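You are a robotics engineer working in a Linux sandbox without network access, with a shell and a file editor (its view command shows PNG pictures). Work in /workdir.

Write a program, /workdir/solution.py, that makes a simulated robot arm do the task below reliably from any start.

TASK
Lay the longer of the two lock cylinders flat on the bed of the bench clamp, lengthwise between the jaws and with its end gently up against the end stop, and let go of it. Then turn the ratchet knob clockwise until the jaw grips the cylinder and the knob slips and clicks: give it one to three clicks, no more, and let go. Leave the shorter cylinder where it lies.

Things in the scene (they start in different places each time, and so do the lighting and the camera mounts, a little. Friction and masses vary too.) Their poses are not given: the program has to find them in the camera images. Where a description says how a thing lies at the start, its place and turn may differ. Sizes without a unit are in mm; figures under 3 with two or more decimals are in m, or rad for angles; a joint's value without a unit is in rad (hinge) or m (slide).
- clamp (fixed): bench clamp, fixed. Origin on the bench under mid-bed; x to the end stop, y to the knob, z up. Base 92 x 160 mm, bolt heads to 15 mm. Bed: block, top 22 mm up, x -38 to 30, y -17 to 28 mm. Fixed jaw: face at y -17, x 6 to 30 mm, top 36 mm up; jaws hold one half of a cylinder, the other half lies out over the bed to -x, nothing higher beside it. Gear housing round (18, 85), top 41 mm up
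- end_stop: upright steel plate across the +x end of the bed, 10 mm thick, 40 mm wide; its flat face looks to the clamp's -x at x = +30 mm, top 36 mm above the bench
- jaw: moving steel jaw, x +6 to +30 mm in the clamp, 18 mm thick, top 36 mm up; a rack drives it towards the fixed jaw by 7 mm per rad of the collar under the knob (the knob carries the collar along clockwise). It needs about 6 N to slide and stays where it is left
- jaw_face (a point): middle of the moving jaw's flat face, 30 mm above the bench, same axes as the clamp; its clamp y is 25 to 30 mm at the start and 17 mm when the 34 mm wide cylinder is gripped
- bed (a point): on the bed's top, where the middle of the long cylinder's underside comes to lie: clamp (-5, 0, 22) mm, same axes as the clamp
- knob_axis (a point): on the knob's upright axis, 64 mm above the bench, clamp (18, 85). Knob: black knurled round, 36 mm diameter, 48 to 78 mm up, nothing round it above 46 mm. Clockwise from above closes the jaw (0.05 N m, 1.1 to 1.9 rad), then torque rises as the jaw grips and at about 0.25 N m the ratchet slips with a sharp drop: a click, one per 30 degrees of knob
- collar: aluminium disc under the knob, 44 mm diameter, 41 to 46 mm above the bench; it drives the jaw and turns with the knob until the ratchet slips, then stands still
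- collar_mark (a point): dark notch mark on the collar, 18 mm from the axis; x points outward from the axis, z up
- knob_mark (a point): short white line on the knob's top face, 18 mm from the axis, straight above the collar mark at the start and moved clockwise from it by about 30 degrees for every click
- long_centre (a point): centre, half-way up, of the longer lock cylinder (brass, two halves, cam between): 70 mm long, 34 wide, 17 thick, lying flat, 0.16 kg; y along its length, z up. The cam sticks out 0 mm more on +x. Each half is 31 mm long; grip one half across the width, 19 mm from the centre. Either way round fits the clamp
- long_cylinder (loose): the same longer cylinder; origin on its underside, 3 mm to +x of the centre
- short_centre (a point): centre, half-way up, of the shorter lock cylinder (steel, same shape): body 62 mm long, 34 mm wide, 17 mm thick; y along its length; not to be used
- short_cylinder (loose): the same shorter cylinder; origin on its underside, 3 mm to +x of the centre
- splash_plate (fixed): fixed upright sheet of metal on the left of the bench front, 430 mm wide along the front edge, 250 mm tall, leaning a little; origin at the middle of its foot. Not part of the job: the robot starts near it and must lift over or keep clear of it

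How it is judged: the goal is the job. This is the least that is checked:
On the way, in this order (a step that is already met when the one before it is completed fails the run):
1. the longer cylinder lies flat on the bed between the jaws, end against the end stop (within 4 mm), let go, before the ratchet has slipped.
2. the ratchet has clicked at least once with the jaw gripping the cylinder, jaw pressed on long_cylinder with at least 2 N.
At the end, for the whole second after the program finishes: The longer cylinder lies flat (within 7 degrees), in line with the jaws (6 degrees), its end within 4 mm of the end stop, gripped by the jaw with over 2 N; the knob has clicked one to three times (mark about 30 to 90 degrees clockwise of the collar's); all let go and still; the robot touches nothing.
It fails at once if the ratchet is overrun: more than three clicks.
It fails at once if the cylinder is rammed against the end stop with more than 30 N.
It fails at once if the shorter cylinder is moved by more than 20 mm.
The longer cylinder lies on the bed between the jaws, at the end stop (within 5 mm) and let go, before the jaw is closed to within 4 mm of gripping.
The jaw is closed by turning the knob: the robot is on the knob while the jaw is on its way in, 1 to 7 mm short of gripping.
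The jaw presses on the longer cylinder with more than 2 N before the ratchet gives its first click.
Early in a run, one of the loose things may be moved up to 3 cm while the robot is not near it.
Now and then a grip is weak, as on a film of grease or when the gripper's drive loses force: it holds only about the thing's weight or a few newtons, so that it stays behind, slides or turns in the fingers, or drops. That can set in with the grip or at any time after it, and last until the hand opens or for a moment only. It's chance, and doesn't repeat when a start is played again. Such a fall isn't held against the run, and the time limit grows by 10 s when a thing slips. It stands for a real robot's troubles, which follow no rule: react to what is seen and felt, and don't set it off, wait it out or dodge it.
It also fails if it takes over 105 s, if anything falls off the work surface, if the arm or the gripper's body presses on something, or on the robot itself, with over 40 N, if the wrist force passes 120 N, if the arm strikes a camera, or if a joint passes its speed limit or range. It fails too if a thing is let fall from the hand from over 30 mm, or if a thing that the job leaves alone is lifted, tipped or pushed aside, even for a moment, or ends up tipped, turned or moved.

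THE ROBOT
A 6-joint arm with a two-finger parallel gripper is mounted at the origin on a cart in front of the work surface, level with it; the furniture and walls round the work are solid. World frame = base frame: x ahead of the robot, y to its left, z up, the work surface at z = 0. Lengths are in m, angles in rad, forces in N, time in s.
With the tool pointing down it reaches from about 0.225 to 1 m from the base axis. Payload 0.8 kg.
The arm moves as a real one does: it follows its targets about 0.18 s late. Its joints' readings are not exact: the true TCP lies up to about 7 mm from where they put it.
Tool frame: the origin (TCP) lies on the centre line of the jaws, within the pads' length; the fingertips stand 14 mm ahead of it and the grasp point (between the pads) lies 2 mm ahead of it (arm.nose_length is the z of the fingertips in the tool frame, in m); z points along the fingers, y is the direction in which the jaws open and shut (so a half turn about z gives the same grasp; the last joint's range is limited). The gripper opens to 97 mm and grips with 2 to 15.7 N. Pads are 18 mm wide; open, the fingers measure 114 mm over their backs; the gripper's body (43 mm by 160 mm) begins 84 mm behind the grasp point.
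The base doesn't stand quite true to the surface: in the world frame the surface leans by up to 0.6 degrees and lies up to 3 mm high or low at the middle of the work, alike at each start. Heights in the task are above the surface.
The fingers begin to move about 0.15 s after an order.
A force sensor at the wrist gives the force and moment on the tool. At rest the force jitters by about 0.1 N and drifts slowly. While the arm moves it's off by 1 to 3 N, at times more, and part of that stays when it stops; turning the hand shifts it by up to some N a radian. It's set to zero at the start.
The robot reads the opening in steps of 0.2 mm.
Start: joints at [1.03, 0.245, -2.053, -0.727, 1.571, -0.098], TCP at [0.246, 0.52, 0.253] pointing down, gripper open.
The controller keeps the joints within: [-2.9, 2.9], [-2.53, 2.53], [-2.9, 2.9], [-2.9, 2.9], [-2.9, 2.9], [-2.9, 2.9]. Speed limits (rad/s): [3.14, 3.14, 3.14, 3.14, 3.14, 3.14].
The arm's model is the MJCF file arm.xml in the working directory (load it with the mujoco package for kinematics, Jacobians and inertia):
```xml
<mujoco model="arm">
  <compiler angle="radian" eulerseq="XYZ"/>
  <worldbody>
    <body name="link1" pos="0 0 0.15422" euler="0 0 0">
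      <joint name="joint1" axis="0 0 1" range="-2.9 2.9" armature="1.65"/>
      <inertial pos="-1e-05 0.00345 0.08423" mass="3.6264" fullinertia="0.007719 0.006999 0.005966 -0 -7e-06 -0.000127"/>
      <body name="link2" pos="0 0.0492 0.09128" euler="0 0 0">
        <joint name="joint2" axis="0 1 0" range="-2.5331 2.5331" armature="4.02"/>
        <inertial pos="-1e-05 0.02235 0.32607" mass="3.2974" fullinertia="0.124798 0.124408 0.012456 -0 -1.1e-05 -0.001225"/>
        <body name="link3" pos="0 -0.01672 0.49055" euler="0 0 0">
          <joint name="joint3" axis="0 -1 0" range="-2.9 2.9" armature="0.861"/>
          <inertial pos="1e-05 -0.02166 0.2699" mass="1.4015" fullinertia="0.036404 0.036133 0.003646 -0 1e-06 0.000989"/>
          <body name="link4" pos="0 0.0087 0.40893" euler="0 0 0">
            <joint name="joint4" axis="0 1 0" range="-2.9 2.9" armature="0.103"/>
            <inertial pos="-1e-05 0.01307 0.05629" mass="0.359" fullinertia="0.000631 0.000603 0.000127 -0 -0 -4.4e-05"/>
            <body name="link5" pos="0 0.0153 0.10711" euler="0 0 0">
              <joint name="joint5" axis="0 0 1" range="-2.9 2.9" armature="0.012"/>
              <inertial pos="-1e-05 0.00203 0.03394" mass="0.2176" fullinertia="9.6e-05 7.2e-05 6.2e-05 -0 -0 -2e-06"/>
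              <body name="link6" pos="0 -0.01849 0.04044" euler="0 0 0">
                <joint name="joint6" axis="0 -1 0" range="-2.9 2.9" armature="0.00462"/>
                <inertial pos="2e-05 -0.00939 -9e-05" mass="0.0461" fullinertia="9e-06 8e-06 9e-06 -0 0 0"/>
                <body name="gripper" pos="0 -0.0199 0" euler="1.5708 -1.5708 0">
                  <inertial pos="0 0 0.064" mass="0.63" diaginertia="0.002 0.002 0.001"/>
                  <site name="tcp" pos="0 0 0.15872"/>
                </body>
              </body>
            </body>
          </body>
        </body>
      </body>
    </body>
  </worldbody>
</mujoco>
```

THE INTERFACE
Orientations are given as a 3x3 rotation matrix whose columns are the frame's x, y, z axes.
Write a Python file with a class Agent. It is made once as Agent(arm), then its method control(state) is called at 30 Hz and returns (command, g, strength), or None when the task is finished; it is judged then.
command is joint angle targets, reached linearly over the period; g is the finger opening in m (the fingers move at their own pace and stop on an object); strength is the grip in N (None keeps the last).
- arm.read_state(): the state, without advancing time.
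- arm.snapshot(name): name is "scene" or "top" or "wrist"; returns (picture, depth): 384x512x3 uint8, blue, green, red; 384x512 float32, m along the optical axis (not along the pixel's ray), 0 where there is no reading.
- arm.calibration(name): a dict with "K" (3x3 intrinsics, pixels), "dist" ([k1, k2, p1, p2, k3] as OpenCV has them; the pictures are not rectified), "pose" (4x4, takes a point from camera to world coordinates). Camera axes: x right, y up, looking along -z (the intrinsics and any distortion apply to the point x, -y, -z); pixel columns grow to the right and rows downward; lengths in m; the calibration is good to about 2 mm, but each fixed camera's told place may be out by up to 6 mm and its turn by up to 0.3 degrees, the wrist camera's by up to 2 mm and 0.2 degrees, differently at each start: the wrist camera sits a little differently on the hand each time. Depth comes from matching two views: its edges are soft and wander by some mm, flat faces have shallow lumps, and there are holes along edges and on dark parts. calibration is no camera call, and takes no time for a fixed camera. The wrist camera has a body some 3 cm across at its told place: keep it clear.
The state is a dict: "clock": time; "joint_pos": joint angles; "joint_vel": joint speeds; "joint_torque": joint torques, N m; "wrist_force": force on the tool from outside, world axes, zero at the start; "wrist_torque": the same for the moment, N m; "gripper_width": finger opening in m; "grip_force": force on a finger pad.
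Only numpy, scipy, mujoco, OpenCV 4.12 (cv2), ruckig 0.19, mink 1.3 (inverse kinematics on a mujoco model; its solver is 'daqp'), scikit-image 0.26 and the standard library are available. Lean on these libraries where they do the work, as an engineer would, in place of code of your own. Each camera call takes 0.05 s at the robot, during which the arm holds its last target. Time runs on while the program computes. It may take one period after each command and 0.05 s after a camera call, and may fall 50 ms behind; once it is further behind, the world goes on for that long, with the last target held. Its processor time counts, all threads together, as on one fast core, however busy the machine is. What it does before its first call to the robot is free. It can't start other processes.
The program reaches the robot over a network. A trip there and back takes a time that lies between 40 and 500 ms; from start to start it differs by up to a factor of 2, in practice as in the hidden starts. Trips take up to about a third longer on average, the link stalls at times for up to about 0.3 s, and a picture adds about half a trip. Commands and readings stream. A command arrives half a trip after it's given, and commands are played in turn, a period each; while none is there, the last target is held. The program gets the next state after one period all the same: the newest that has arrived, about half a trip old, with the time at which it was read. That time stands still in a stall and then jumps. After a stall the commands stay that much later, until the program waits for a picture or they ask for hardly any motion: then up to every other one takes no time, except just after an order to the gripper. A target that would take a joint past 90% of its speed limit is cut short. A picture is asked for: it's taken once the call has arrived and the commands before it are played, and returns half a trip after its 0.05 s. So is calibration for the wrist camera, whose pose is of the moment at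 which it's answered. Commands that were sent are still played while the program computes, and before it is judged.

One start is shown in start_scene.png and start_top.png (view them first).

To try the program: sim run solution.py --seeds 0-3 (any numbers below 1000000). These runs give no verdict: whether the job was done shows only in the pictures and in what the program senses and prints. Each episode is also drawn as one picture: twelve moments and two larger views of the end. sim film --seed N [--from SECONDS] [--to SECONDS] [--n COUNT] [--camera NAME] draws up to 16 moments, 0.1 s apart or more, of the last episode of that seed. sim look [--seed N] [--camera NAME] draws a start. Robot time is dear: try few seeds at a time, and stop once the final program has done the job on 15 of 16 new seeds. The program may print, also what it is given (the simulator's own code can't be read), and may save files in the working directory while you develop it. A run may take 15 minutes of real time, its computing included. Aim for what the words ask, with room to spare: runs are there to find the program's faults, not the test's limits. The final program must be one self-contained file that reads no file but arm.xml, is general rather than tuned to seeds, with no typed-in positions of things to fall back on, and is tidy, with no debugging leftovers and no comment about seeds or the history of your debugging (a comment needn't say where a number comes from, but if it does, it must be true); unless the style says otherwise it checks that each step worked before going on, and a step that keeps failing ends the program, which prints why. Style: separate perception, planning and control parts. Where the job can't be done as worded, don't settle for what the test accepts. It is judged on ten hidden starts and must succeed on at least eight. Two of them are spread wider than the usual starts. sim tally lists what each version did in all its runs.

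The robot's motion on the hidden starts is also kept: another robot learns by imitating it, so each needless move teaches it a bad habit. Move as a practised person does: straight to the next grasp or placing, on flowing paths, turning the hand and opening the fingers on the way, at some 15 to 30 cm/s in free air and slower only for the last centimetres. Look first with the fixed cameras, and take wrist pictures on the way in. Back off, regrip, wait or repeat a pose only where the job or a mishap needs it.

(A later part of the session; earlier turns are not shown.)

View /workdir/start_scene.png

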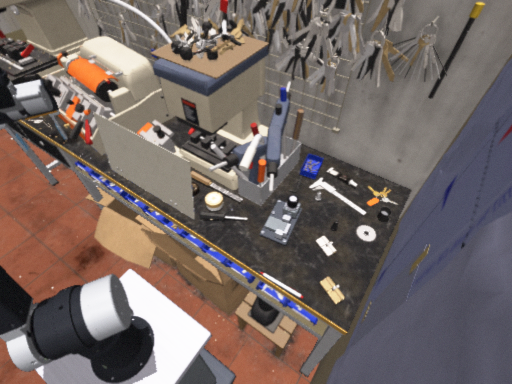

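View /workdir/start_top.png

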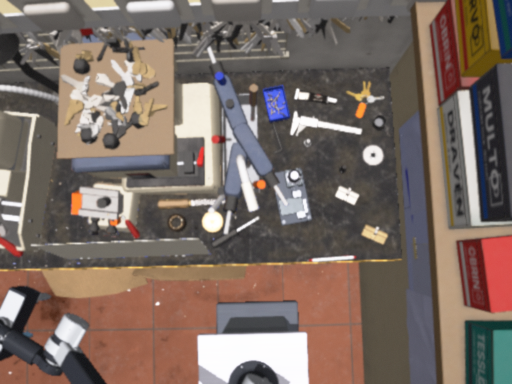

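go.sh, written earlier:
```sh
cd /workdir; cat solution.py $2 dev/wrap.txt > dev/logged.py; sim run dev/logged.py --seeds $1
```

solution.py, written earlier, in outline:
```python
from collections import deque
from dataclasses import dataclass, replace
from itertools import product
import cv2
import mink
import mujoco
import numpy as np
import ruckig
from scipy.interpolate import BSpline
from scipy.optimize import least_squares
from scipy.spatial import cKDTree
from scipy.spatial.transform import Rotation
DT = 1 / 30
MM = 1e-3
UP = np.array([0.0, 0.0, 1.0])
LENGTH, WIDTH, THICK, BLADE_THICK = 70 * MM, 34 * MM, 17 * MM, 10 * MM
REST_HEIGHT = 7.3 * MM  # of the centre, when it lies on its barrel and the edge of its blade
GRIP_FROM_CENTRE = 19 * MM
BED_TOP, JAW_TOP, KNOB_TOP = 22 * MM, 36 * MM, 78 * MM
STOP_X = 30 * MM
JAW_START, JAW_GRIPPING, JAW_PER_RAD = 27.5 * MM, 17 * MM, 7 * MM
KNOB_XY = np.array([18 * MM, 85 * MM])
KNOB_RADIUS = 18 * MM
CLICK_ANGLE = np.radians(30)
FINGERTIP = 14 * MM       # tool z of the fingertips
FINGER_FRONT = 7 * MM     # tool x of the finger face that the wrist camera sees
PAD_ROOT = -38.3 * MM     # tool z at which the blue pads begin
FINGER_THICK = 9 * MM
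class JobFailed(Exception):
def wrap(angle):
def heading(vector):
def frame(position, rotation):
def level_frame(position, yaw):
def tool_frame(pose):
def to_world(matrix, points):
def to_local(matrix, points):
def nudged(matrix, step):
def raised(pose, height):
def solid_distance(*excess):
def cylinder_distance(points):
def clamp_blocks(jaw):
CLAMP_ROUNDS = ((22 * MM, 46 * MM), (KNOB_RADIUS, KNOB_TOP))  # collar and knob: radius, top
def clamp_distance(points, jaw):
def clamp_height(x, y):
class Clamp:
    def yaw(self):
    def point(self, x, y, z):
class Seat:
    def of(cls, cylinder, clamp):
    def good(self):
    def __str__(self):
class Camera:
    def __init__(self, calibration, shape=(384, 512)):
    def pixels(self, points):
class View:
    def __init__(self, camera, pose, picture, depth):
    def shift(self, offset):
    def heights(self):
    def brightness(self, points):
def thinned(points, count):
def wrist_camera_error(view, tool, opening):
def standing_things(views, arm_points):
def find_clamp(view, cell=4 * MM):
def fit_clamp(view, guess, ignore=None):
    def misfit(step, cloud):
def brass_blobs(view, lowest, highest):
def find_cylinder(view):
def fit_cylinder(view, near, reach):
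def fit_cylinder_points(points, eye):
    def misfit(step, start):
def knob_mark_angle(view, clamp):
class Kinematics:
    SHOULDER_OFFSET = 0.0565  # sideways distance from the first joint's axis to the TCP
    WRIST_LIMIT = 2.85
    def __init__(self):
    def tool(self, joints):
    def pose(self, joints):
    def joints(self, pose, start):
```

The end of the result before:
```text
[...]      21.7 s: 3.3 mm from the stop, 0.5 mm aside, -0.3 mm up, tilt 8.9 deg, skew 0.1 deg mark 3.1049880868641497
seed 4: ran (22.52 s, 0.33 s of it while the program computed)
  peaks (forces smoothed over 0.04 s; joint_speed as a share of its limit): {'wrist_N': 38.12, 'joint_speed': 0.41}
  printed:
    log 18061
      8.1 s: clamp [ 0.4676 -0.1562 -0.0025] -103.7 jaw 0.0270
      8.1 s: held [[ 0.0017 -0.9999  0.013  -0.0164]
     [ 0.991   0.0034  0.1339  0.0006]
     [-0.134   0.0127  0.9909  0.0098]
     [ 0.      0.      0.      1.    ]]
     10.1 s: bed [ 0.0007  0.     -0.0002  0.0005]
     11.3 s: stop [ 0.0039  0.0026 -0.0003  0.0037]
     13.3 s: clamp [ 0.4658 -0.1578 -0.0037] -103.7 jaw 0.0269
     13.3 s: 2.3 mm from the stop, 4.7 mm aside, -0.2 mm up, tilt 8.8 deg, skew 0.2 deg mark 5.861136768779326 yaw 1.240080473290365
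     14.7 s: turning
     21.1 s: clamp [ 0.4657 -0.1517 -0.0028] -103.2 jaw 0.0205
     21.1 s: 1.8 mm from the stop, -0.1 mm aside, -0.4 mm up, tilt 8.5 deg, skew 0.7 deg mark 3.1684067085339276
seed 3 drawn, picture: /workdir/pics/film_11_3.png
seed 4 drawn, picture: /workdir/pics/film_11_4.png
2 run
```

```bash
cd /workdir; cat > dev/plot.py <<'E'
import sys,pickle,numpy as np,cv2
def plot(ids,t0,t1,out='/workdir/dev/a.png'):
  cols=[]
  for id in ids:
    L=pickle.load(open(f'/workdir/dev/logs/{id}.pkl','rb'))['log']
    L=[l for l in L if t0<=l[0]['clock']<=t1];t=np.array([l[0]['clock'] for l in L]);g=lambda k:np.array([l[0][k] for l in L])
    c=np.array([l[1] for l in L]);m=np.array([l[3] for l in L]);W=1600//len(ids)
    rows=[]
    for name,Y in (('F',g('wrist_force')),('M',g('wrist_torque')),('err mm',np.clip((m-c)[:,:3]*1000,-6,6)),('yaw cmd,meas',np.c_[c[:,3],m[:,3]]),('w mm, grip',np.c_[g('gripper_width')*1000,g('grip_force')])):
        H=230;im=np.full((H,W,3),255,np.uint8);lo,hi=Y.min(),Y.max()+1e-6
        X=lambda v:40+(v-t[0])/(t[-1]-t[0])*(W-50);Yp=lambda v:H-10-(v-lo)/(hi-lo)*(H-25)
        for v in np.arange(np.ceil(t[0]),t[-1]): cv2.line(im,(int(X(v)),0),(int(X(v)),H),(225,)*3);cv2.putText(im,'%d'%v,(int(X(v)),H-1),0,.35,(0,0,0))
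        for v in np.linspace(lo,hi,5): cv2.putText(im,'%.2f'%v,(0,int(Yp(v))),0,.35,(0,0,0))
        cv2.line(im,(40,int(Yp(0))),(W,int(Yp(0))),(200,)*3)
        for y,col in zip(Y.T,((0,0,255),(0,160,0),(255,0,0))): cv2.polylines(im,[np.c_[X(t),Yp(y)].astype(np.int32)],False,col,1,cv2.LINE_AA)
        cv2.putText(im,id+' '+name,(50,12),0,.45,(0,0,0));rows.append(im)
    cols.append(np.vstack(rows))
  cv2.imwrite(out,np.hstack(cols))
def pics(ids,out='/workdir/dev/b.png'):
  R=[[p[1][0] for p in pickle.load(open(f'/workdir/dev/logs/{id}.pkl','rb'))['pics'] if p[0]=='wrist'] for id in ids];A=[p for r in R for p in r+[r[0]*0]*(-len(r)%4)]
  cv2.imwrite(out,np.vstack([np.hstack(A[i:i+4]) for i in range(0,len(A),4)]))
if __name__=='__main__': ids=sys.argv[1].split(',');plot(ids,float(sys.argv[2]),float(sys.argv[3]));pics(ids)
E
python dev/plot.py 12724,18061 8 23
```

View /workdir/dev/a.png

View /workdir/dev/b.png

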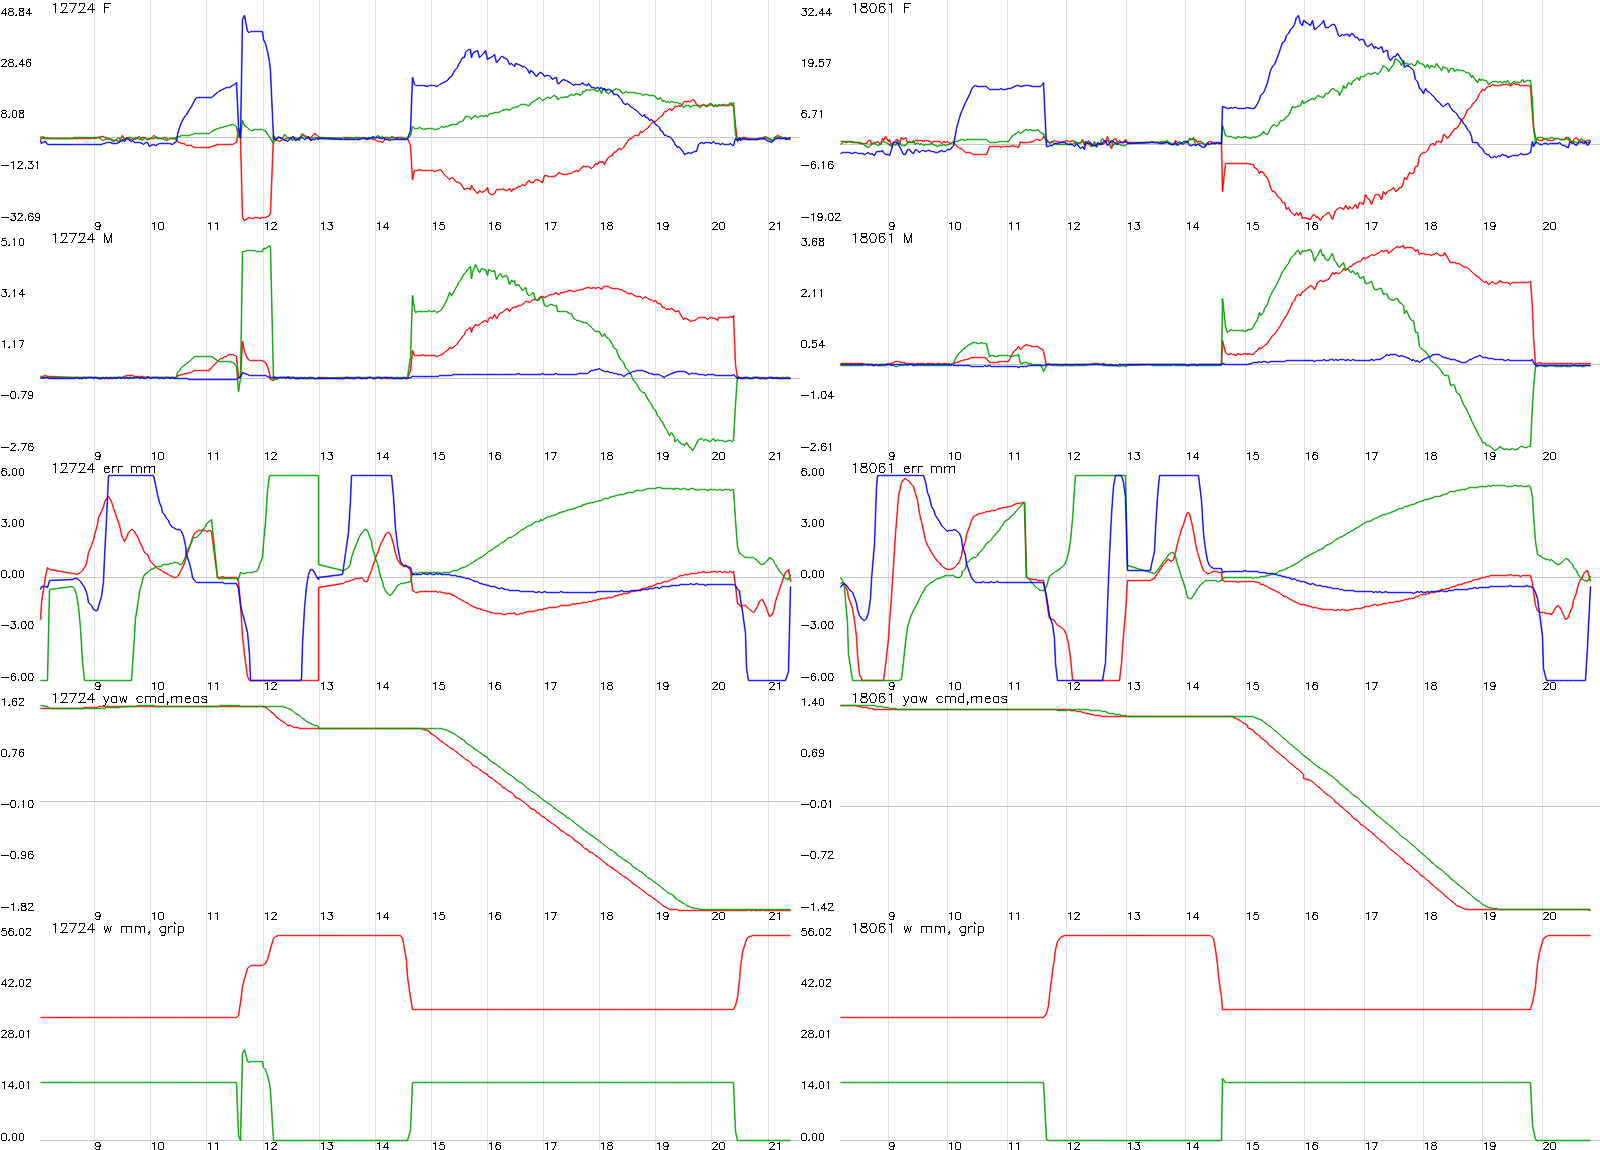

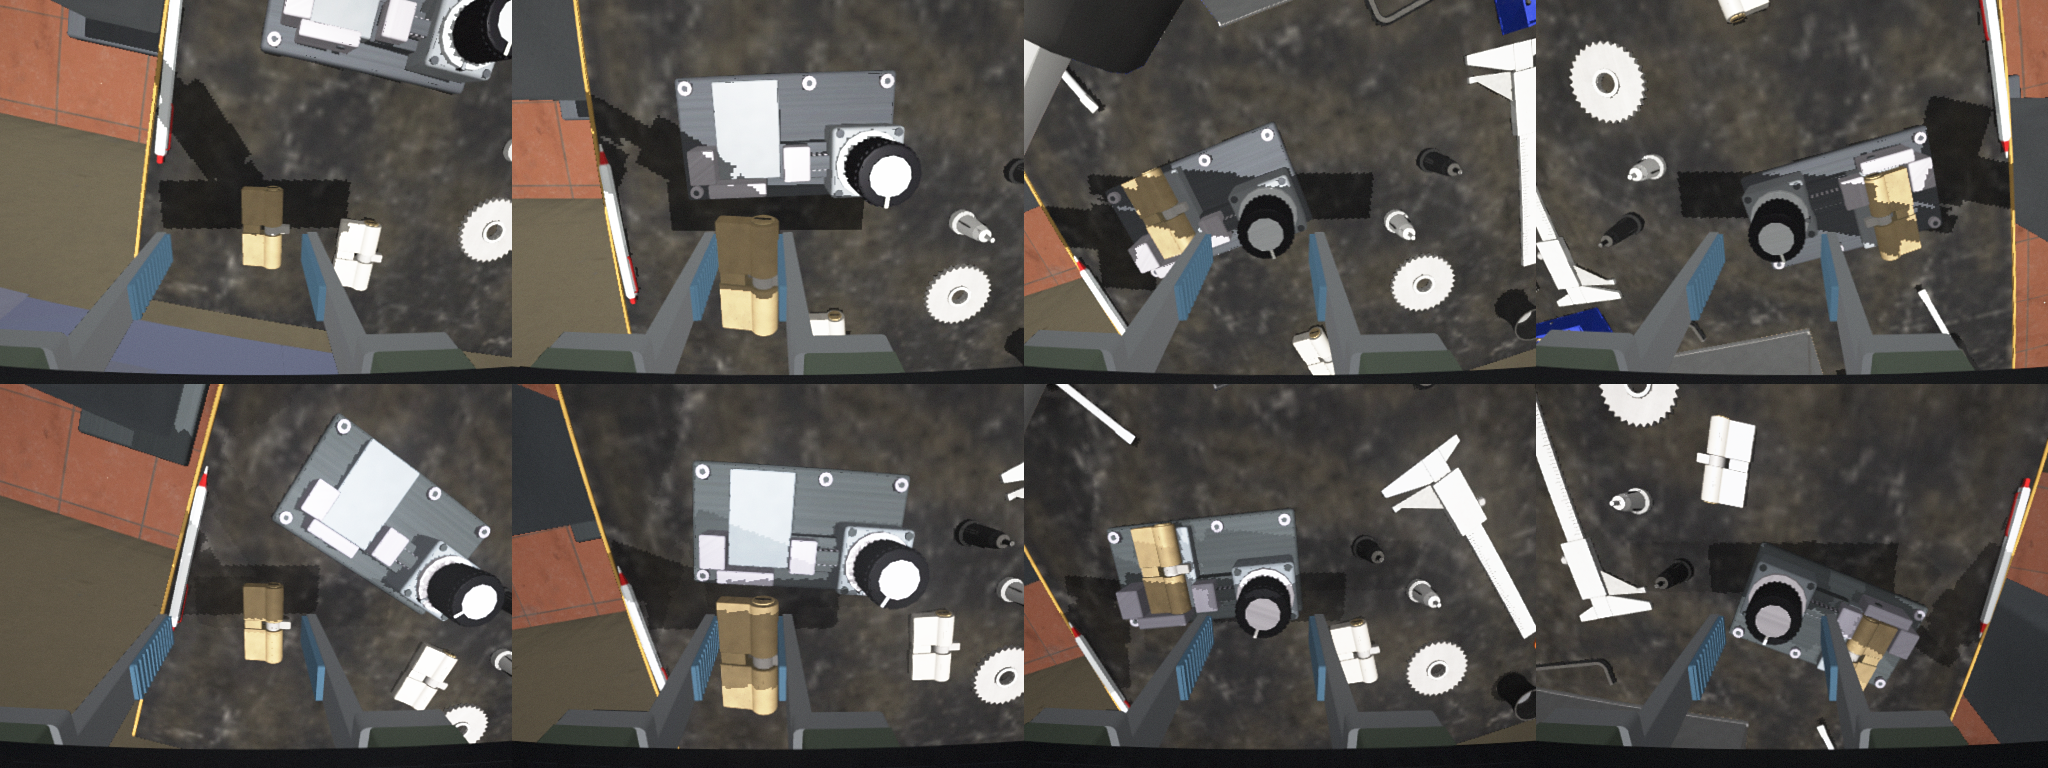

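```bash
cd /workdir; cat > dev/t2.py <<'E'
import sys,os,time,pickle; os.chdir('/workdir'); sys.path.insert(0,'/workdir')
from solution import *
np.set_printoptions(suppress=True,precision=2,linewidth=220)
K=Kinematics()
D=pickle.load(open('dev/logs/18061.pkl','rb'));L=D['log']
for i,(st,c,g,m) in enumerate(L):
    t=st['clock']
    if (9.7<t<11.9 and i%2==0) or (14.3<t<20.2 and i%8==0):
        q=K.joints(c,st['joint_pos'])
        print(round(t,2),'c',c[:3]*1e3,'m',m[:3]*1e3,'F',st['wrist_force'].round(1),'dq',(st['joint_pos']-q)*1e3,'tau',st['joint_torque'],round(st['gripper_width']*1e3,1))
for id in ('12724','18061'):
    D=pickle.load(open(f'dev/logs/{id}.pkl','rb'));print(D['mount'][:3,3]*1e3)
    for n,r,st,cal in D['pics'][2:]:
        L=D['log'];i=np.searchsorted([l[0]['clock'] for l in L],st['clock'])
        print(round(st['clock'],2),K.pose(st['joint_pos'])*1e3,st['joint_vel'],[(round(l[0]['clock'],2),(l[3][:3]*1e3).round(1).tolist()) for l in L[i-1:i+1]],L[i-1][1]*1e3)
E
python dev/t2.py
```

```text
9.72 c [ 476.7  -132.56   35.71] m [ 478.13 -132.84   39.88] F [ 0.6  0.1 -1.9] dq [  0.57 -10.32   1.63   8.41   0.    -0.  ] tau [ 3.61 -7.7  -0.15 -2.66  0.1   0.2 ] 33.5
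9.79 c [ 476.7  -132.56   35.31] m [ 477.78 -132.68   38.94] F [ 0.8 -0.4 -2. ] dq [ 0.6  -9.19  1.08  7.51 -0.    0.02] tau [ 3.38 -7.38 -0.22 -2.7   0.12  0.23] 33.5
9.85 c [ 476.7  -132.56   34.91] m [ 477.55 -132.6    38.22] F [ 0.6 -0.4 -1.9] dq [ 0.55 -8.57  0.77  7.19  0.04  0.02] tau [ 3.19 -7.31 -0.27 -2.65  0.13  0.24] 33.5
9.93 c [ 476.7  -132.56   34.51] m [ 477.3  -132.48   37.42] F [ 0.6 -0.1 -1.8] dq [ 0.6  -7.75  0.42  6.68  0.03  0.03] tau [ 3.03 -7.23 -0.25 -2.65  0.14  0.24] 33.5
9.99 c [ 476.7  -132.56   34.11] m [ 477.19 -132.43   36.82] F [ 0.6  0.  -1.3] dq [ 0.6  -7.32  0.28  6.43  0.01  0.01] tau [ 2.83 -7.21 -0.33 -2.65  0.09  0.25] 33.5
10.04 c [ 476.7  -132.56   33.71] m [ 477.19 -132.44   36.48] F [ 0.1  0.2 -1.3] dq [ 0.6  -7.46  0.23  6.37 -0.    0.03] tau [ 2.7  -6.88 -0.42 -2.57  0.11  0.25] 33.5
10.1 c [ 476.7  -132.56   33.31] m [ 477.2  -132.43   36.1 ] F [ 0.3  0.7 -0.2] dq [ 0.61 -7.47  0.17  6.25  0.03  0.02] tau [ 2.56 -6.51 -0.45 -2.47  0.14  0.23] 33.5
10.19 c [ 476.61 -132.63   33.44] m [ 477.55 -132.61   36.04] F [-1.2  1.   6.7] dq [ 0.79 -6.02  0.38  2.99 -0.09  0.27] tau [ 2.28 -3.74 -0.57 -1.79  0.13  0.21] 33.5
10.25 c [ 476.12 -133.03   34.2 ] m [ 477.77 -132.69   36.02] F [-1.4  1.2  8.8] dq [ 1.93 -3.16  1.41  0.06 -0.05  1.38] tau [ 2.24 -2.71 -0.54 -1.54  0.13  0.23] 33.5
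10.32 c [ 475.46 -133.58   35.21] m [ 478.   -132.78   36.01] F [-2.   1.1 11. ] dq [ 3.48  0.59  2.73 -3.71 -0.08  2.93] tau [ 2.27 -1.69 -0.51 -1.28  0.13  0.27] 33.5
10.39 c [ 474.93 -134.01   36.02] m [ 478.24 -132.9    36.  ] F [-2.4  1.3 13.7] dq [ 4.67  3.73  3.77 -7.23 -0.12  4.17] tau [ 2.23 -0.84 -0.49 -0.99  0.13  0.23] 33.5
10.46 c [ 474.77 -134.15   36.27] m [ 478.4  -132.95   35.98] F [-2.7  1.2 14.7] dq [ 5.08  4.94  4.14 -8.86 -0.1   4.52] tau [ 1.81 -0.93 -0.63 -0.9   0.12  0.21] 33.5
10.53 c [ 474.7  -134.41   36.28] m [ 478.43 -132.93   36.  ] F [-2.5  1.2 14.6] dq [ 5.66  4.92  4.12 -8.93 -0.04  5.1 ] tau [ 0.61 -4.14 -1.1  -0.82  0.09  0.13] 33.5
10.59 c [ 474.64 -134.66   36.28] m [ 478.43 -132.96   36.02] F [-2.6  1.2 14.6] dq [ 6.17  4.89  4.1  -8.98 -0.1   5.63] tau [-1.04 -9.25 -1.85 -0.45  0.13  0.04] 33.5
10.65 c [ 474.58 -134.92   36.28] m [ 478.42 -132.95   36.  ] F [-2.5  1.1 14.5] dq [ 6.7   4.91  4.08 -8.98 -0.06  6.17] tau [ -2.15 -13.22  -2.24  -0.06   0.1   -0.09] 33.5
10.72 c [ 474.51 -135.18   36.28] m [ 478.42 -132.96   36.02] F [-0.6  0.4 13.8] dq [ 7.21  4.91  3.98 -9.18 -0.04  6.72] tau [ -2.98 -15.95  -2.77   0.38   0.12  -0.22] 33.5
10.79 c [ 474.45 -135.44   36.28] m [ 478.39 -132.94   36.01] F [-0.6  0.5 13.7] dq [ 7.76  4.91  3.92 -9.17 -0.05  7.24] tau [ -3.66 -16.85  -2.96   0.61   0.13  -0.29] 33.5
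10.86 c [ 474.39 -135.7    36.28] m [ 478.41 -132.94   36.  ] F [-0.6  0.6 13.8] dq [ 8.31  4.94  3.91 -9.25 -0.06  7.08] tau [ -4.26 -17.21  -3.05   0.74   0.13  -0.3 ] 33.5
10.93 c [ 474.33 -135.96   36.29] m [ 478.4  -132.93   36.  ] F [-0.6  0.7 13.8] dq [ 8.87  4.94  3.88 -9.27 -0.07  7.05] tau [ -4.88 -17.37  -3.08   0.85   0.14  -0.28] 33.5
10.97 c [ 474.26 -136.22   36.29] m [ 478.39 -132.91   35.98] F [-0.5  0.8 13.8] dq [ 9.44  4.96  3.83 -9.27 -0.06  7.17] tau [ -5.37 -17.44  -3.09   0.83   0.12  -0.27] 33.5
11.05 c [ 474.2  -136.48   36.29] m [ 478.38 -132.92   35.99] F [-0.5  1.5 14.1] dq [ 9.87  4.93  3.78 -9.25  0.16  7.1 ] tau [ -5.23 -17.49  -3.09   0.86   0.11  -0.28] 33.5
11.12 c [ 474.14 -136.74   36.29] m [ 478.4  -132.98   36.  ] F [-0.6  2.4 14.5] dq [10.    4.93  3.78 -9.3   0.89  7.13] tau [ -5.62 -17.5   -3.06   0.89   0.    -0.29] 33.5
11.19 c [ 474.07 -137.     36.29] m [ 478.39 -132.98   35.99] F [-0.7  3.1 14.8] dq [10.24  4.93  3.73 -9.32  1.66  7.15] tau [ -5.95 -17.48  -3.04   0.93  -0.11  -0.3 ] 33.5
11.24 c [ 474.01 -137.26   36.29] m [ 478.38 -133.     36.  ] F [ 0.5  3.  14.6] dq [10.55  4.92  3.62 -9.5   2.08  7.18] tau [ -6.09 -17.51  -2.88   0.91  -0.17  -0.28] 33.5
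11.32 c [ 478.36 -133.05   36.28] m [ 478.36 -133.05   36.  ] F [ 0.4  3.6 14.8] dq [ -1.07   3.74  -3.98 -15.88   2.67  -4.79] tau [ -6.36 -17.51  -2.86   0.91  -0.23  -0.28] 33.5
11.38 c [ 478.36 -133.05   36.28] m [ 478.32 -133.2    36.  ] F [ 0.4  3.6 14.7] dq [ -1.37   3.75  -3.98 -15.9    2.68  -5.43] tau [ -6.36 -17.51  -2.85   0.96  -0.28  -0.27] 33.5
11.46 c [ 478.36 -133.05   36.28] m [ 478.24 -133.5    36.  ] F [ 1.   3.5 14.6] dq [ -2.     3.76  -3.97 -15.89   2.66  -6.15] tau [ -6.3  -17.54  -2.84   0.99  -0.26  -0.22] 33.5
11.51 c [ 478.36 -133.05   36.28] m [ 478.2  -133.68   36.02] F [ 1.1  3.6 14.4] dq [ -2.38   3.71  -3.97 -15.88   2.7   -6.56] tau [ -6.28 -17.5   -2.84   0.98  -0.22  -0.27] 33.5
11.58 c [ 478.36 -133.05   36.28] m [ 478.16 -133.81   36.01] F [ 1.5  2.8 15. ] dq [ -2.59   3.7   -3.91 -15.71   2.53  -6.69] tau [  1.33 -16.24  -0.31   1.38  -0.24   0.02] 33.5
11.66 c [ 478.36 -133.05   36.28] m [ 477.16 -133.6    35.2 ] F [ 1.2  0.4 -0.5] dq [ -2.67   4.09  -4.25 -12.     1.8   -5.03] tau [  4.95 -15.56   1.46   0.24  -0.27   0.22] 34.6
11.71 c [ 478.36 -133.05   36.46] m [ 475.99 -133.02   34.23] F [ 0.2  0.5 -0.3] dq [-2.49  4.6  -4.26 -6.    1.85 -3.21] tau [  4.93 -16.23   2.14  -0.77  -0.29   0.2 ] 39.4
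11.78 c [ 478.36 -133.05   37.67] m [ 475.83 -132.78   34.08] F [ 0.9 -0.   0.2] dq [-2.02  8.04 -4.09 -8.06  1.52 -1.57] tau [  4.64 -18.72   3.16  -0.68  -0.31   0.23] 49.5
11.85 c [ 478.36 -133.06   40.95] m [ 475.58 -132.64   33.86] F [ 0.6 -0.1  0.3] dq [ -1.78  17.61  -3.89 -16.03   1.09  -0.78] tau [  4.69 -20.96   4.02  -0.65  -0.26   0.23] 54.4
14.33 c [ 545.21 -195.12   63.2 ] m [ 545.5  -195.31   64.81] F [-0.2  0.  -0.4] dq [-0.03 -3.65  1.71  6.68 -0.18  0.68] tau [ -4.57 -10.78   1.45  -2.35  -0.18  -0.21] 56.0
14.6 c [ 545.21 -195.12   63.2 ] m [ 545.51 -195.31   63.71] F [0.4 0.2 0.2] dq [-0.02 -0.74  0.5   0.36 -0.17  0.21] tau [-4.48 -7.81  1.12 -2.34 -0.1  -0.24] 38.8
14.85 c [ 545.21 -195.12   63.2 ] m [ 544.97 -195.14   63.56] F [-4.9  1.3  9.2] dq [ -0.03  -0.88  -0.88  -0.71  -0.48 -27.47] tau [-4.48 -7.45  2.02 -2.1  -0.1  -0.21] 35.8
15.13 c [ 545.21 -195.12   63.2 ] m [ 544.96 -195.15   63.55] F [-5.1  1.9  9.1] dq [  -0.06   -0.89   -0.88   -0.66   -0.52 -189.86] tau [-4.48 -7.42  2.   -2.09 -0.11  0.36] 35.8
15.39 c [ 545.21 -195.12   63.2 ] m [ 544.64 -194.98   63.45] F [-9.2  2.9 16.6] dq [  -0.02   -1.04   -1.56   -0.72   -0.56 -260.01] tau [-4.5  -7.44  2.57 -2.1  -0.1   0.33] 35.8
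15.67 c [ 545.21 -195.12   63.2 ] m [ 544.12 -194.65   63.25] F [-14.7   6.3  25.7] dq [   0.03   -1.25   -2.71   -0.79   -0.28 -260.64] tau [-4.52 -7.43  3.41 -2.12 -0.1   0.4 ] 35.8
15.93 c [ 545.21 -195.12   63.2 ] m [ 543.66 -194.14   62.96] F [-17.1   9.7  30.3] dq [   0.11   -1.3    -3.78   -0.71    0.82 -266.89] tau [-4.5  -7.4   3.92 -2.09 -0.2   0.36] 35.8
16.2 c [ 545.21 -195.12   63.2 ] m [ 543.43 -193.59   62.75] F [-18.5  11.9  29.1] dq [   0.15   -1.33   -4.5    -0.6     2.72 -267.94] tau [-4.47 -7.38  4.48 -2.09 -0.48  0.35] 35.8
16.47 c [ 545.21 -195.12   63.2 ] m [ 543.33 -193.06   62.58] F [-19.   13.9  30. ] dq [   0.25   -1.31   -5.     -0.49    4.67 -298.75] tau [-4.47 -7.41  4.73 -2.1  -0.8   0.38] 35.8
16.73 c [ 545.21 -195.12   63.2 ] m [ 543.28 -192.47   62.42] F [-16.3  15.5  27.6] dq [   0.34   -1.25   -5.49   -0.54    6.97 -301.62] tau [-4.5  -7.37  5.14 -2.09 -1.14  0.38] 35.8
16.99 c [ 545.21 -195.12   63.2 ] m [ 543.45 -191.97   62.37] F [-15.3  17.   26.3] dq [   0.4    -1.22   -5.55   -0.45    9.49 -307.54] tau [-4.51 -7.38  5.15 -2.14 -1.5   0.36] 35.8
17.26 c [ 545.21 -195.12   63.2 ] m [ 543.65 -191.57   62.36] F [-13.   18.1  23.9] dq [   0.42   -1.17   -5.52   -0.45   11.65 -307.6 ] tau [-4.48 -7.4   5.15 -2.08 -1.85  0.34] 35.8
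17.53 c [ 545.21 -195.12   63.2 ] m [ 543.79 -191.21   62.33] F [-11.8  21.6  22. ] dq [   0.52   -1.13   -5.54   -0.43   13.36 -303.17] tau [-4.47 -7.41  5.14 -2.11 -2.15  0.48] 35.8
17.8 c [ 545.21 -195.12   63.2 ] m [ 544.   -190.84   62.32] F [-7.5 20.4 19.1] dq [   0.58   -1.05   -5.45   -0.46   15.3  -301.73] tau [-4.47 -7.38  5.16 -2.12 -2.42  0.35] 35.8
18.07 c [ 545.21 -195.12   63.2 ] m [ 544.28 -190.54   62.37] F [-1.6 19.9 13.3] dq [   0.66   -0.98   -5.3    -0.7    17.06 -302.54] tau [-4.5  -7.41  5.14 -2.09 -2.68  0.44] 35.8
18.33 c [ 545.21 -195.12   63.2 ] m [ 544.5  -190.27   62.4 ] F [ 2.4 19.6  9.5] dq [   0.72   -0.94   -5.17   -0.82   18.65 -302.89] tau [-4.5  -7.41  5.13 -2.14 -2.98  0.48] 35.8
18.6 c [ 545.21 -195.12   63.2 ] m [ 544.79 -190.02   62.49] F [ 4.8 18.4  6.5] dq [   1.24   -0.88   -5.03   -1.4    18.88 -293.71] tau [-5.34 -7.4   5.15 -1.85 -2.97  0.34] 35.8
18.86 c [ 545.21 -195.12   63.2 ] m [ 545.09 -189.85   62.59] F [10.5 16.5  0.4] dq [   1.5    -0.79   -4.9    -2.17   19.53 -158.86] tau [-5.54 -7.38  5.16 -1.59 -3.08  0.49] 35.8
19.12 c [ 545.21 -195.12   63.2 ] m [ 545.3  -189.81   62.67] F [14.4 15.2 -3.2] dq [  1.57  -0.69  -4.78  -2.83  19.96 -28.54] tau [-5.56 -7.38  5.14 -1.36 -3.18  0.43] 35.8
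19.39 c [ 545.21 -195.12   63.2 ] m [ 545.3  -189.8    62.67] F [15.  15.6 -2.9] dq [ 1.57 -0.69 -4.79 -2.85 20.05 -6.52] tau [-5.55 -7.39  5.16 -1.39 -3.18  0.42] 35.8
19.66 c [ 545.21 -195.12   63.2 ] m [ 545.31 -189.77   62.66] F [14.8 16.4 -2.5] dq [ 1.61 -0.66 -4.8  -2.88 20.06 -4.92] tau [-5.56 -7.4   5.17 -1.4  -3.18  0.39] 35.8
19.93 c [ 545.21 -195.12   63.78] m [ 543.26 -193.75   62.53] F [1.1 1.6 0.5] dq [ 0.49  0.59 -5.14 -3.91  0.63 -3.02] tau [-4.51 -7.24  5.64 -1.22 -0.3   0.25] 48.3
20.19 c [ 545.21 -195.12   84.57] m [ 543.24 -194.19   62.52] F [1.  1.5 0.2] dq [ -0.09  47.94  -7.59 -52.93   0.25  -1.06] tau [-4.62 -9.03  8.33 -0.65 -0.29  0.23] 56.0
[  76.46   14.3  -137.58]
5.29 [ 432.63 -328.82   96.96 1797.25] [-0.    0.01  0.01  0.   -0.   -0.  ] [(4.94, [432.6, -328.8, 97.0]), (5.31, [432.7, -328.8, 96.9])] [ 432.83 -329.41   96.48 1796.92]
8.52 [ 471.47 -216.73   87.81 1571.1 ] [ 0.   -0.01 -0.01 -0.01 -0.    0.01] [(8.19, [471.5, -216.7, 87.8]), (8.61, [471.2, -216.5, 87.9])] [ 471.  -216.    88.  1570.8]
13.34 [ 548.46 -176.91  105.97 1233.63] [-0.01  0.    0.01  0.01  0.    0.01] [(12.99, [548.5, -176.9, 106.0]), (13.43, [548.6, -177.3, 106.0])] [ 549.02 -177.67  105.99 1232.21]
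21.73 [  548.69  -180.49   105.59 -1820.71] [ 0. -0. -0.  0. -0. -0.] [(21.39, [548.7, -180.5, 105.6])] [  548.91  -180.65   106.15 -1820.8 ]
[  76.27   14.4  -139.78]
4.91 [ 408.44 -249.71   96.56 1894.35] [-0.    0.    0.01  0.    0.   -0.01] [(4.57, [408.4, -249.7, 96.6]), (4.94, [408.6, -249.9, 96.6])] [ 408.95 -250.39   96.49 1895.08]
8.14 [ 459.01 -206.19   87.19 1396.96] [-0.   -0.01  0.    0.    0.    0.01] [(7.88, [459.0, -206.2, 87.2]), (8.18, [459.1, -206.3, 87.4])] [ 459.45 -206.27   88.   1396.26]
13.32 [ 546.47 -192.83  107.17 1241.04] [-0.01  0.01  0.01  0.    0.    0.  ] [(13.03, [546.5, -192.8, 107.2]), (13.4, [546.5, -193.2, 107.0])] [ 546.66 -193.51  106.76 1240.08]
21.07 [  545.    -195.06   104.65 -1420.5 ] [ 0. -0. -0.  0. -0.  0.] [(20.8, [545.0, -195.1, 104.7])] [  545.21  -195.12   105.2  -1420.44]
```

```bash
cd /workdir; cat > dev/t3.py <<'E'
import sys,os,time,pickle; os.chdir('/workdir'); sys.path.insert(0,'/workdir')
from solution import *
np.set_printoptions(suppress=True,precision=2,linewidth=220)
K=Kinematics()
def views(id):
    D=pickle.load(open(f'dev/logs/{id}.pkl','rb'));cam=Camera(dict(K=D['K'],dist=D['dist']))
    return [(View(cam,K.tool(st['joint_pos'])@D['mount'],*r),st) for n,r,st,cal in D['pics'] if n=='wrist'],D
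if __name__=='__main__':
  rows=[]
  for id in ('12724','18061'):
    V,D=views(id);n,r,st,cal=D['pics'][0];c0=find_clamp(View(Camera(cal),cal['pose'],*r));c0=fit_clamp(V[1][0],c0);A=[]
    for v,st in V[1:]:
        c=fit_clamp(v,c0);print(id,c.frame[:3,3]*1e3,np.degrees(c.frame[:2,2]),c.point(*KNOB_XY,KNOB_TOP)*1e3,c.jaw*1e3)
        L=to_local(c0.frame,v.points[v.valid])*1e3;C=v.picture[v.valid];im=np.zeros((640,500,3),np.uint8)
        m=(abs(L[:,0])<62)&(L[:,1]>-45)&(L[:,1]<114)&(L[:,2]<82);L=L[m];C=C[m]
        col=cv2.applyColorMap(np.clip(L[:,2]*4,0,255).astype(np.uint8)[:,None],cv2.COLORMAP_TURBO)[:,0]
        px=lambda x,y:(int((x+62)*4),int((115-y)*4))
        for i in np.argsort(L[:,2]): cv2.circle(im,px(*L[i,:2]),1,[int(a) for a in col[i]],-1)
        for x0,x1,y0,y1,_ in clamp_blocks(c0.jaw)*1e3: cv2.rectangle(im,px(x0,y0),px(x1,y1),(255,255,255))
        cv2.circle(im,px(18,85),72,(255,255,255));A.append(im)
    rows.append(np.hstack(A))
  cv2.imwrite('dev/a.png',np.vstack(rows))
E
python dev/t3.py
```

View /workdir/dev/a.png

```text
12724 [ 462.47 -162.85   -2.91] [0.76 0.15] [ 549.11 -177.47   73.98] 29.55489210315055
12724 [ 462.38 -165.84   -2.56] [0.89 0.41] [ 549.14 -180.42   74.2 ] 29.5381417197558
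12724 [ 462.19 -159.7    -2.8 ] [ 0.79 -0.26] [ 549.02 -173.96   73.95] 16.147319749628025
18061 [ 467.46 -156.06   -2.47] [0.61 0.17] [ 546.56 -193.52   74.81] 27.390859057478497
18061 [ 465.81 -157.72   -3.72] [0.93 0.24] [ 545.34 -195.13   73.15] 27.00449250986946
18061 [ 465.59 -151.54   -2.7 ] [ 0.87 -0.38] [ 545.4  -189.01   73.85] 16.411717699545704
```

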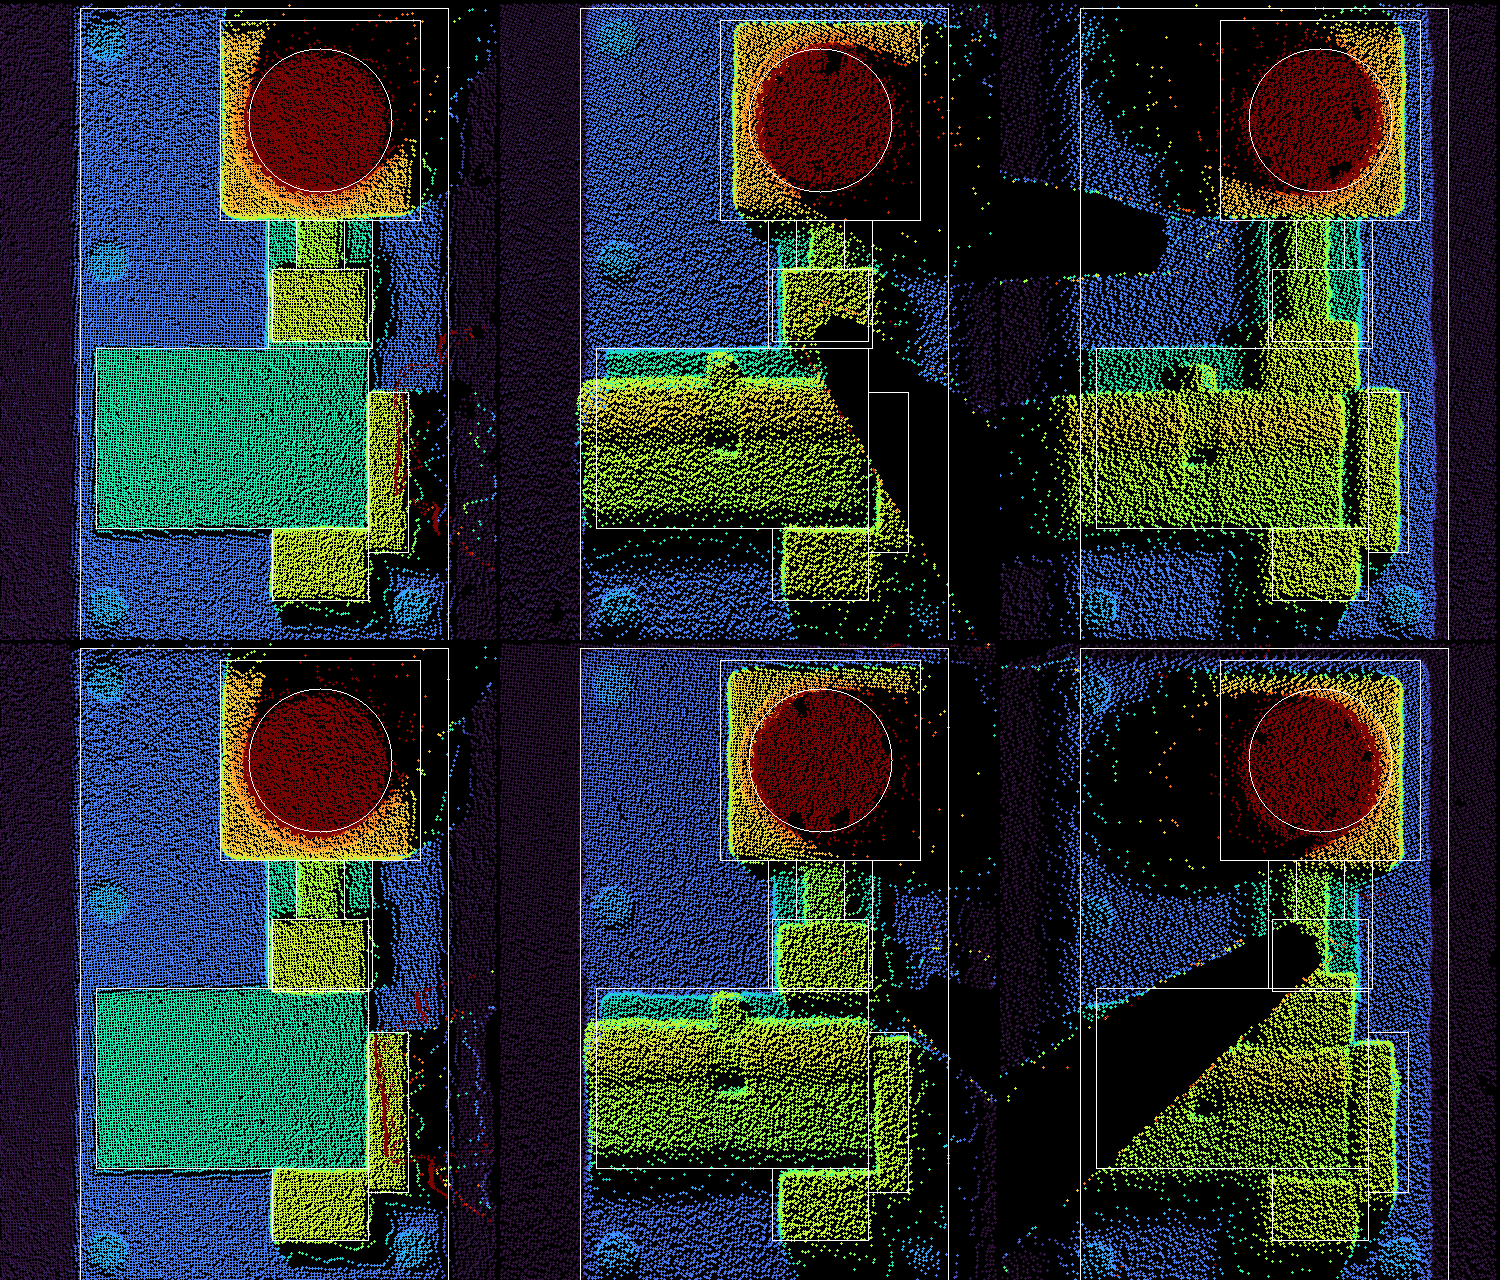

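```bash
cd /workdir; cat > dev/cal.txt <<'E'

def _run(self):
    robot=self.robot; self.survey()
    K=lambda yaw,dx=0,dy=0,dz=0: raised(self.planner.knob_grasp(self.clamp0,yaw),0.045)+[dx,dy,dz,0]
    self.clamp0=self.clamp; robot.opening=.075
    def look(name,n=1):
        for i in range(n):
            v=yield from robot.wrist_view()
            c=fit_clamp(v,self.clamp,lambda p:self.on_hand(p,None))
            if c: self.clamp=c; print(name,i,(c.point(*KNOB_XY,KNOB_TOP)*1e3).round(1),np.degrees(c.frame[:2,2]).round(2),round(np.degrees(c.yaw),2),robot.state['joint_vel'].round(3))
    yield from robot.follow(self.planner.route(robot.pose,K(1.23))[1:])
    yield from look('first',2)
    yield from robot.follow([K(1.23,0,-.08)]); yield from look('at -y',2)
    yield from robot.follow([K(1.23)]); yield from look('from -y',2)
    yield from robot.follow([K(1.23,-.07,.04)]); yield from look('at -x')
    yield from robot.follow([K(1.23)]); yield from look('from -x+y',2)
    for y in (0.45,-0.35,-1.1,-1.9):
        yield from robot.follow([K(y)]); yield from look(f'yaw {y}')
Job.run=_run
E
bash dev/go.sh 3 dev/cal.txt
cat > dev/t4.py <<'E'
from t3 import *
for i in range(8):
    d=pickle.load(open(f'dev/cap{i}.pkl','rb'));cal=d['wrist_cal'];T=K.tool(d['state']['joint_pos']);H=np.linalg.inv(T)@cal['pose']
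    v=View(Camera(cal),H,*d['wrist']);e=wrist_camera_error(v,np.eye(4),d['state']['gripper_width']);o=H[:3,3]-e
    r=v.camera.rays@H[:3,:3].T;blue=(v.hsv[...,0]>92)&(v.hsv[...,0]<112)&(v.hsv[...,1]>60)&(r[...,1]<0)
    r=r[blue];p=o+r*((-d['state']['gripper_width']/2-o[1])/r[:,1])[:,None];m=(p[:,2]>-.03)&(p[:,2]<.0)&(abs(p[:,0])<.02)
    print(e*1e3,np.percentile(p[m,0],[0.5,99.5])*1e3,np.percentile(p[abs(p[:,0])<.004,2],[.5,99.5])*1e3)
E
cd dev; python t4.py
```

```text
seed 3: ran (21.3 s, 0.52 s of it while the program computed)
  peaks (forces smoothed over 0.04 s; joint_speed as a share of its limit): {'wrist_N': 0.71, 'joint_speed': 0.43}
  printed:
    log 12724
    first 0 [ 548.8 -179.7   73.4] [0.89 0.24] -87.89 [-0.002  0.009  0.009  0.001 -0.    -0.001]
    first 1 [ 548.1 -179.4   74. ] [0.85 0.28] -88.12 [-0.001  0.     0.001  0.001  0.    -0.   ]
    at -y 0 [ 548.1 -178.    73.8] [0.8  0.02] -87.7 [-0.001  0.001  0.001  0.     0.    -0.001]
    at -y 1 [ 548.2 -178.    73.7] [0.95 0.06] -87.87 [-0.001  0.    -0.001 -0.    -0.001 -0.   ]
    from -y 0 [ 548.1 -179.3   73.9] [0.91 0.23] -88.02 [ 0.    -0.001 -0.001  0.    -0.     0.002]
    from -y 1 [ 548.2 -179.    74. ] [0.9  0.24] -87.78 [-0.    -0.001 -0.     0.001 -0.001  0.   ]
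    at -x 0 [ 548.  -178.6   73.6] [0.84 0.31] -87.71 [-0.    -0.001 -0.003  0.     0.001  0.002]
    from -x+y 0 [ 548.5 -180.    73.8] [0.88 0.27] -88.05 [-0.005  0.005  0.006  0.004  0.001 -0.002]
    from -x+y 1 [ 548.1 -179.2   74. ] [0.86 0.34] -88.0 [ 0.     0.     0.001 -0.002 -0.    -0.   ]
    yaw 0.45 0 [ 546.8 -178.1   73.9] [0.94 0.08] -88.3 [-0.     0.001 -0.001 -0.002  0.     0.017]
    yaw -0.35 0 [ 546.4 -176.    73.9] [ 0.92 -0.01] -87.91 [ 0.     0.    -0.001 -0.     0.001  0.011]
    yaw -1.1 0 [ 547.4 -174.6   74. ] [ 0.87 -0.22] -87.9 [-0.    -0.001 -0.     0.    -0.     0.008]
    yaw -1.9 0 [ 549.4 -174.1   73.9] [ 0.76 -0.2 ] -87.48 [-0.    -0.    -0.    -0.001 -0.     0.011]
seed 3 drawn, picture: /workdir/pics/film_12_3.png
1 run
[-0.92  0.81 -0.78] [-10.61   9.41] [-75.4   11.59]
[-0.82 -1.24 -0.19] [-10.36   9.22] [-41.55  11.75]
[ 0.09  0.24 -0.82] [-10.32   9.49] [-41.69  11.79]
[-1.31  0.46  0.21] [-10.31   9.58] [-41.83  11.85]
[0.34 0.11 1.58] [-10.54   9.25] [-41.9   11.81]
[ 0.12 -0.43 -0.77] [-10.61   9.12] [-76.41  12.11]
[1.6  0.64 0.72] [-10.41   9.23] [-77.5   12.13]
[ 0.01  0.74 -1.62] [-10.45   9.46] [-72.99  12.01]
```

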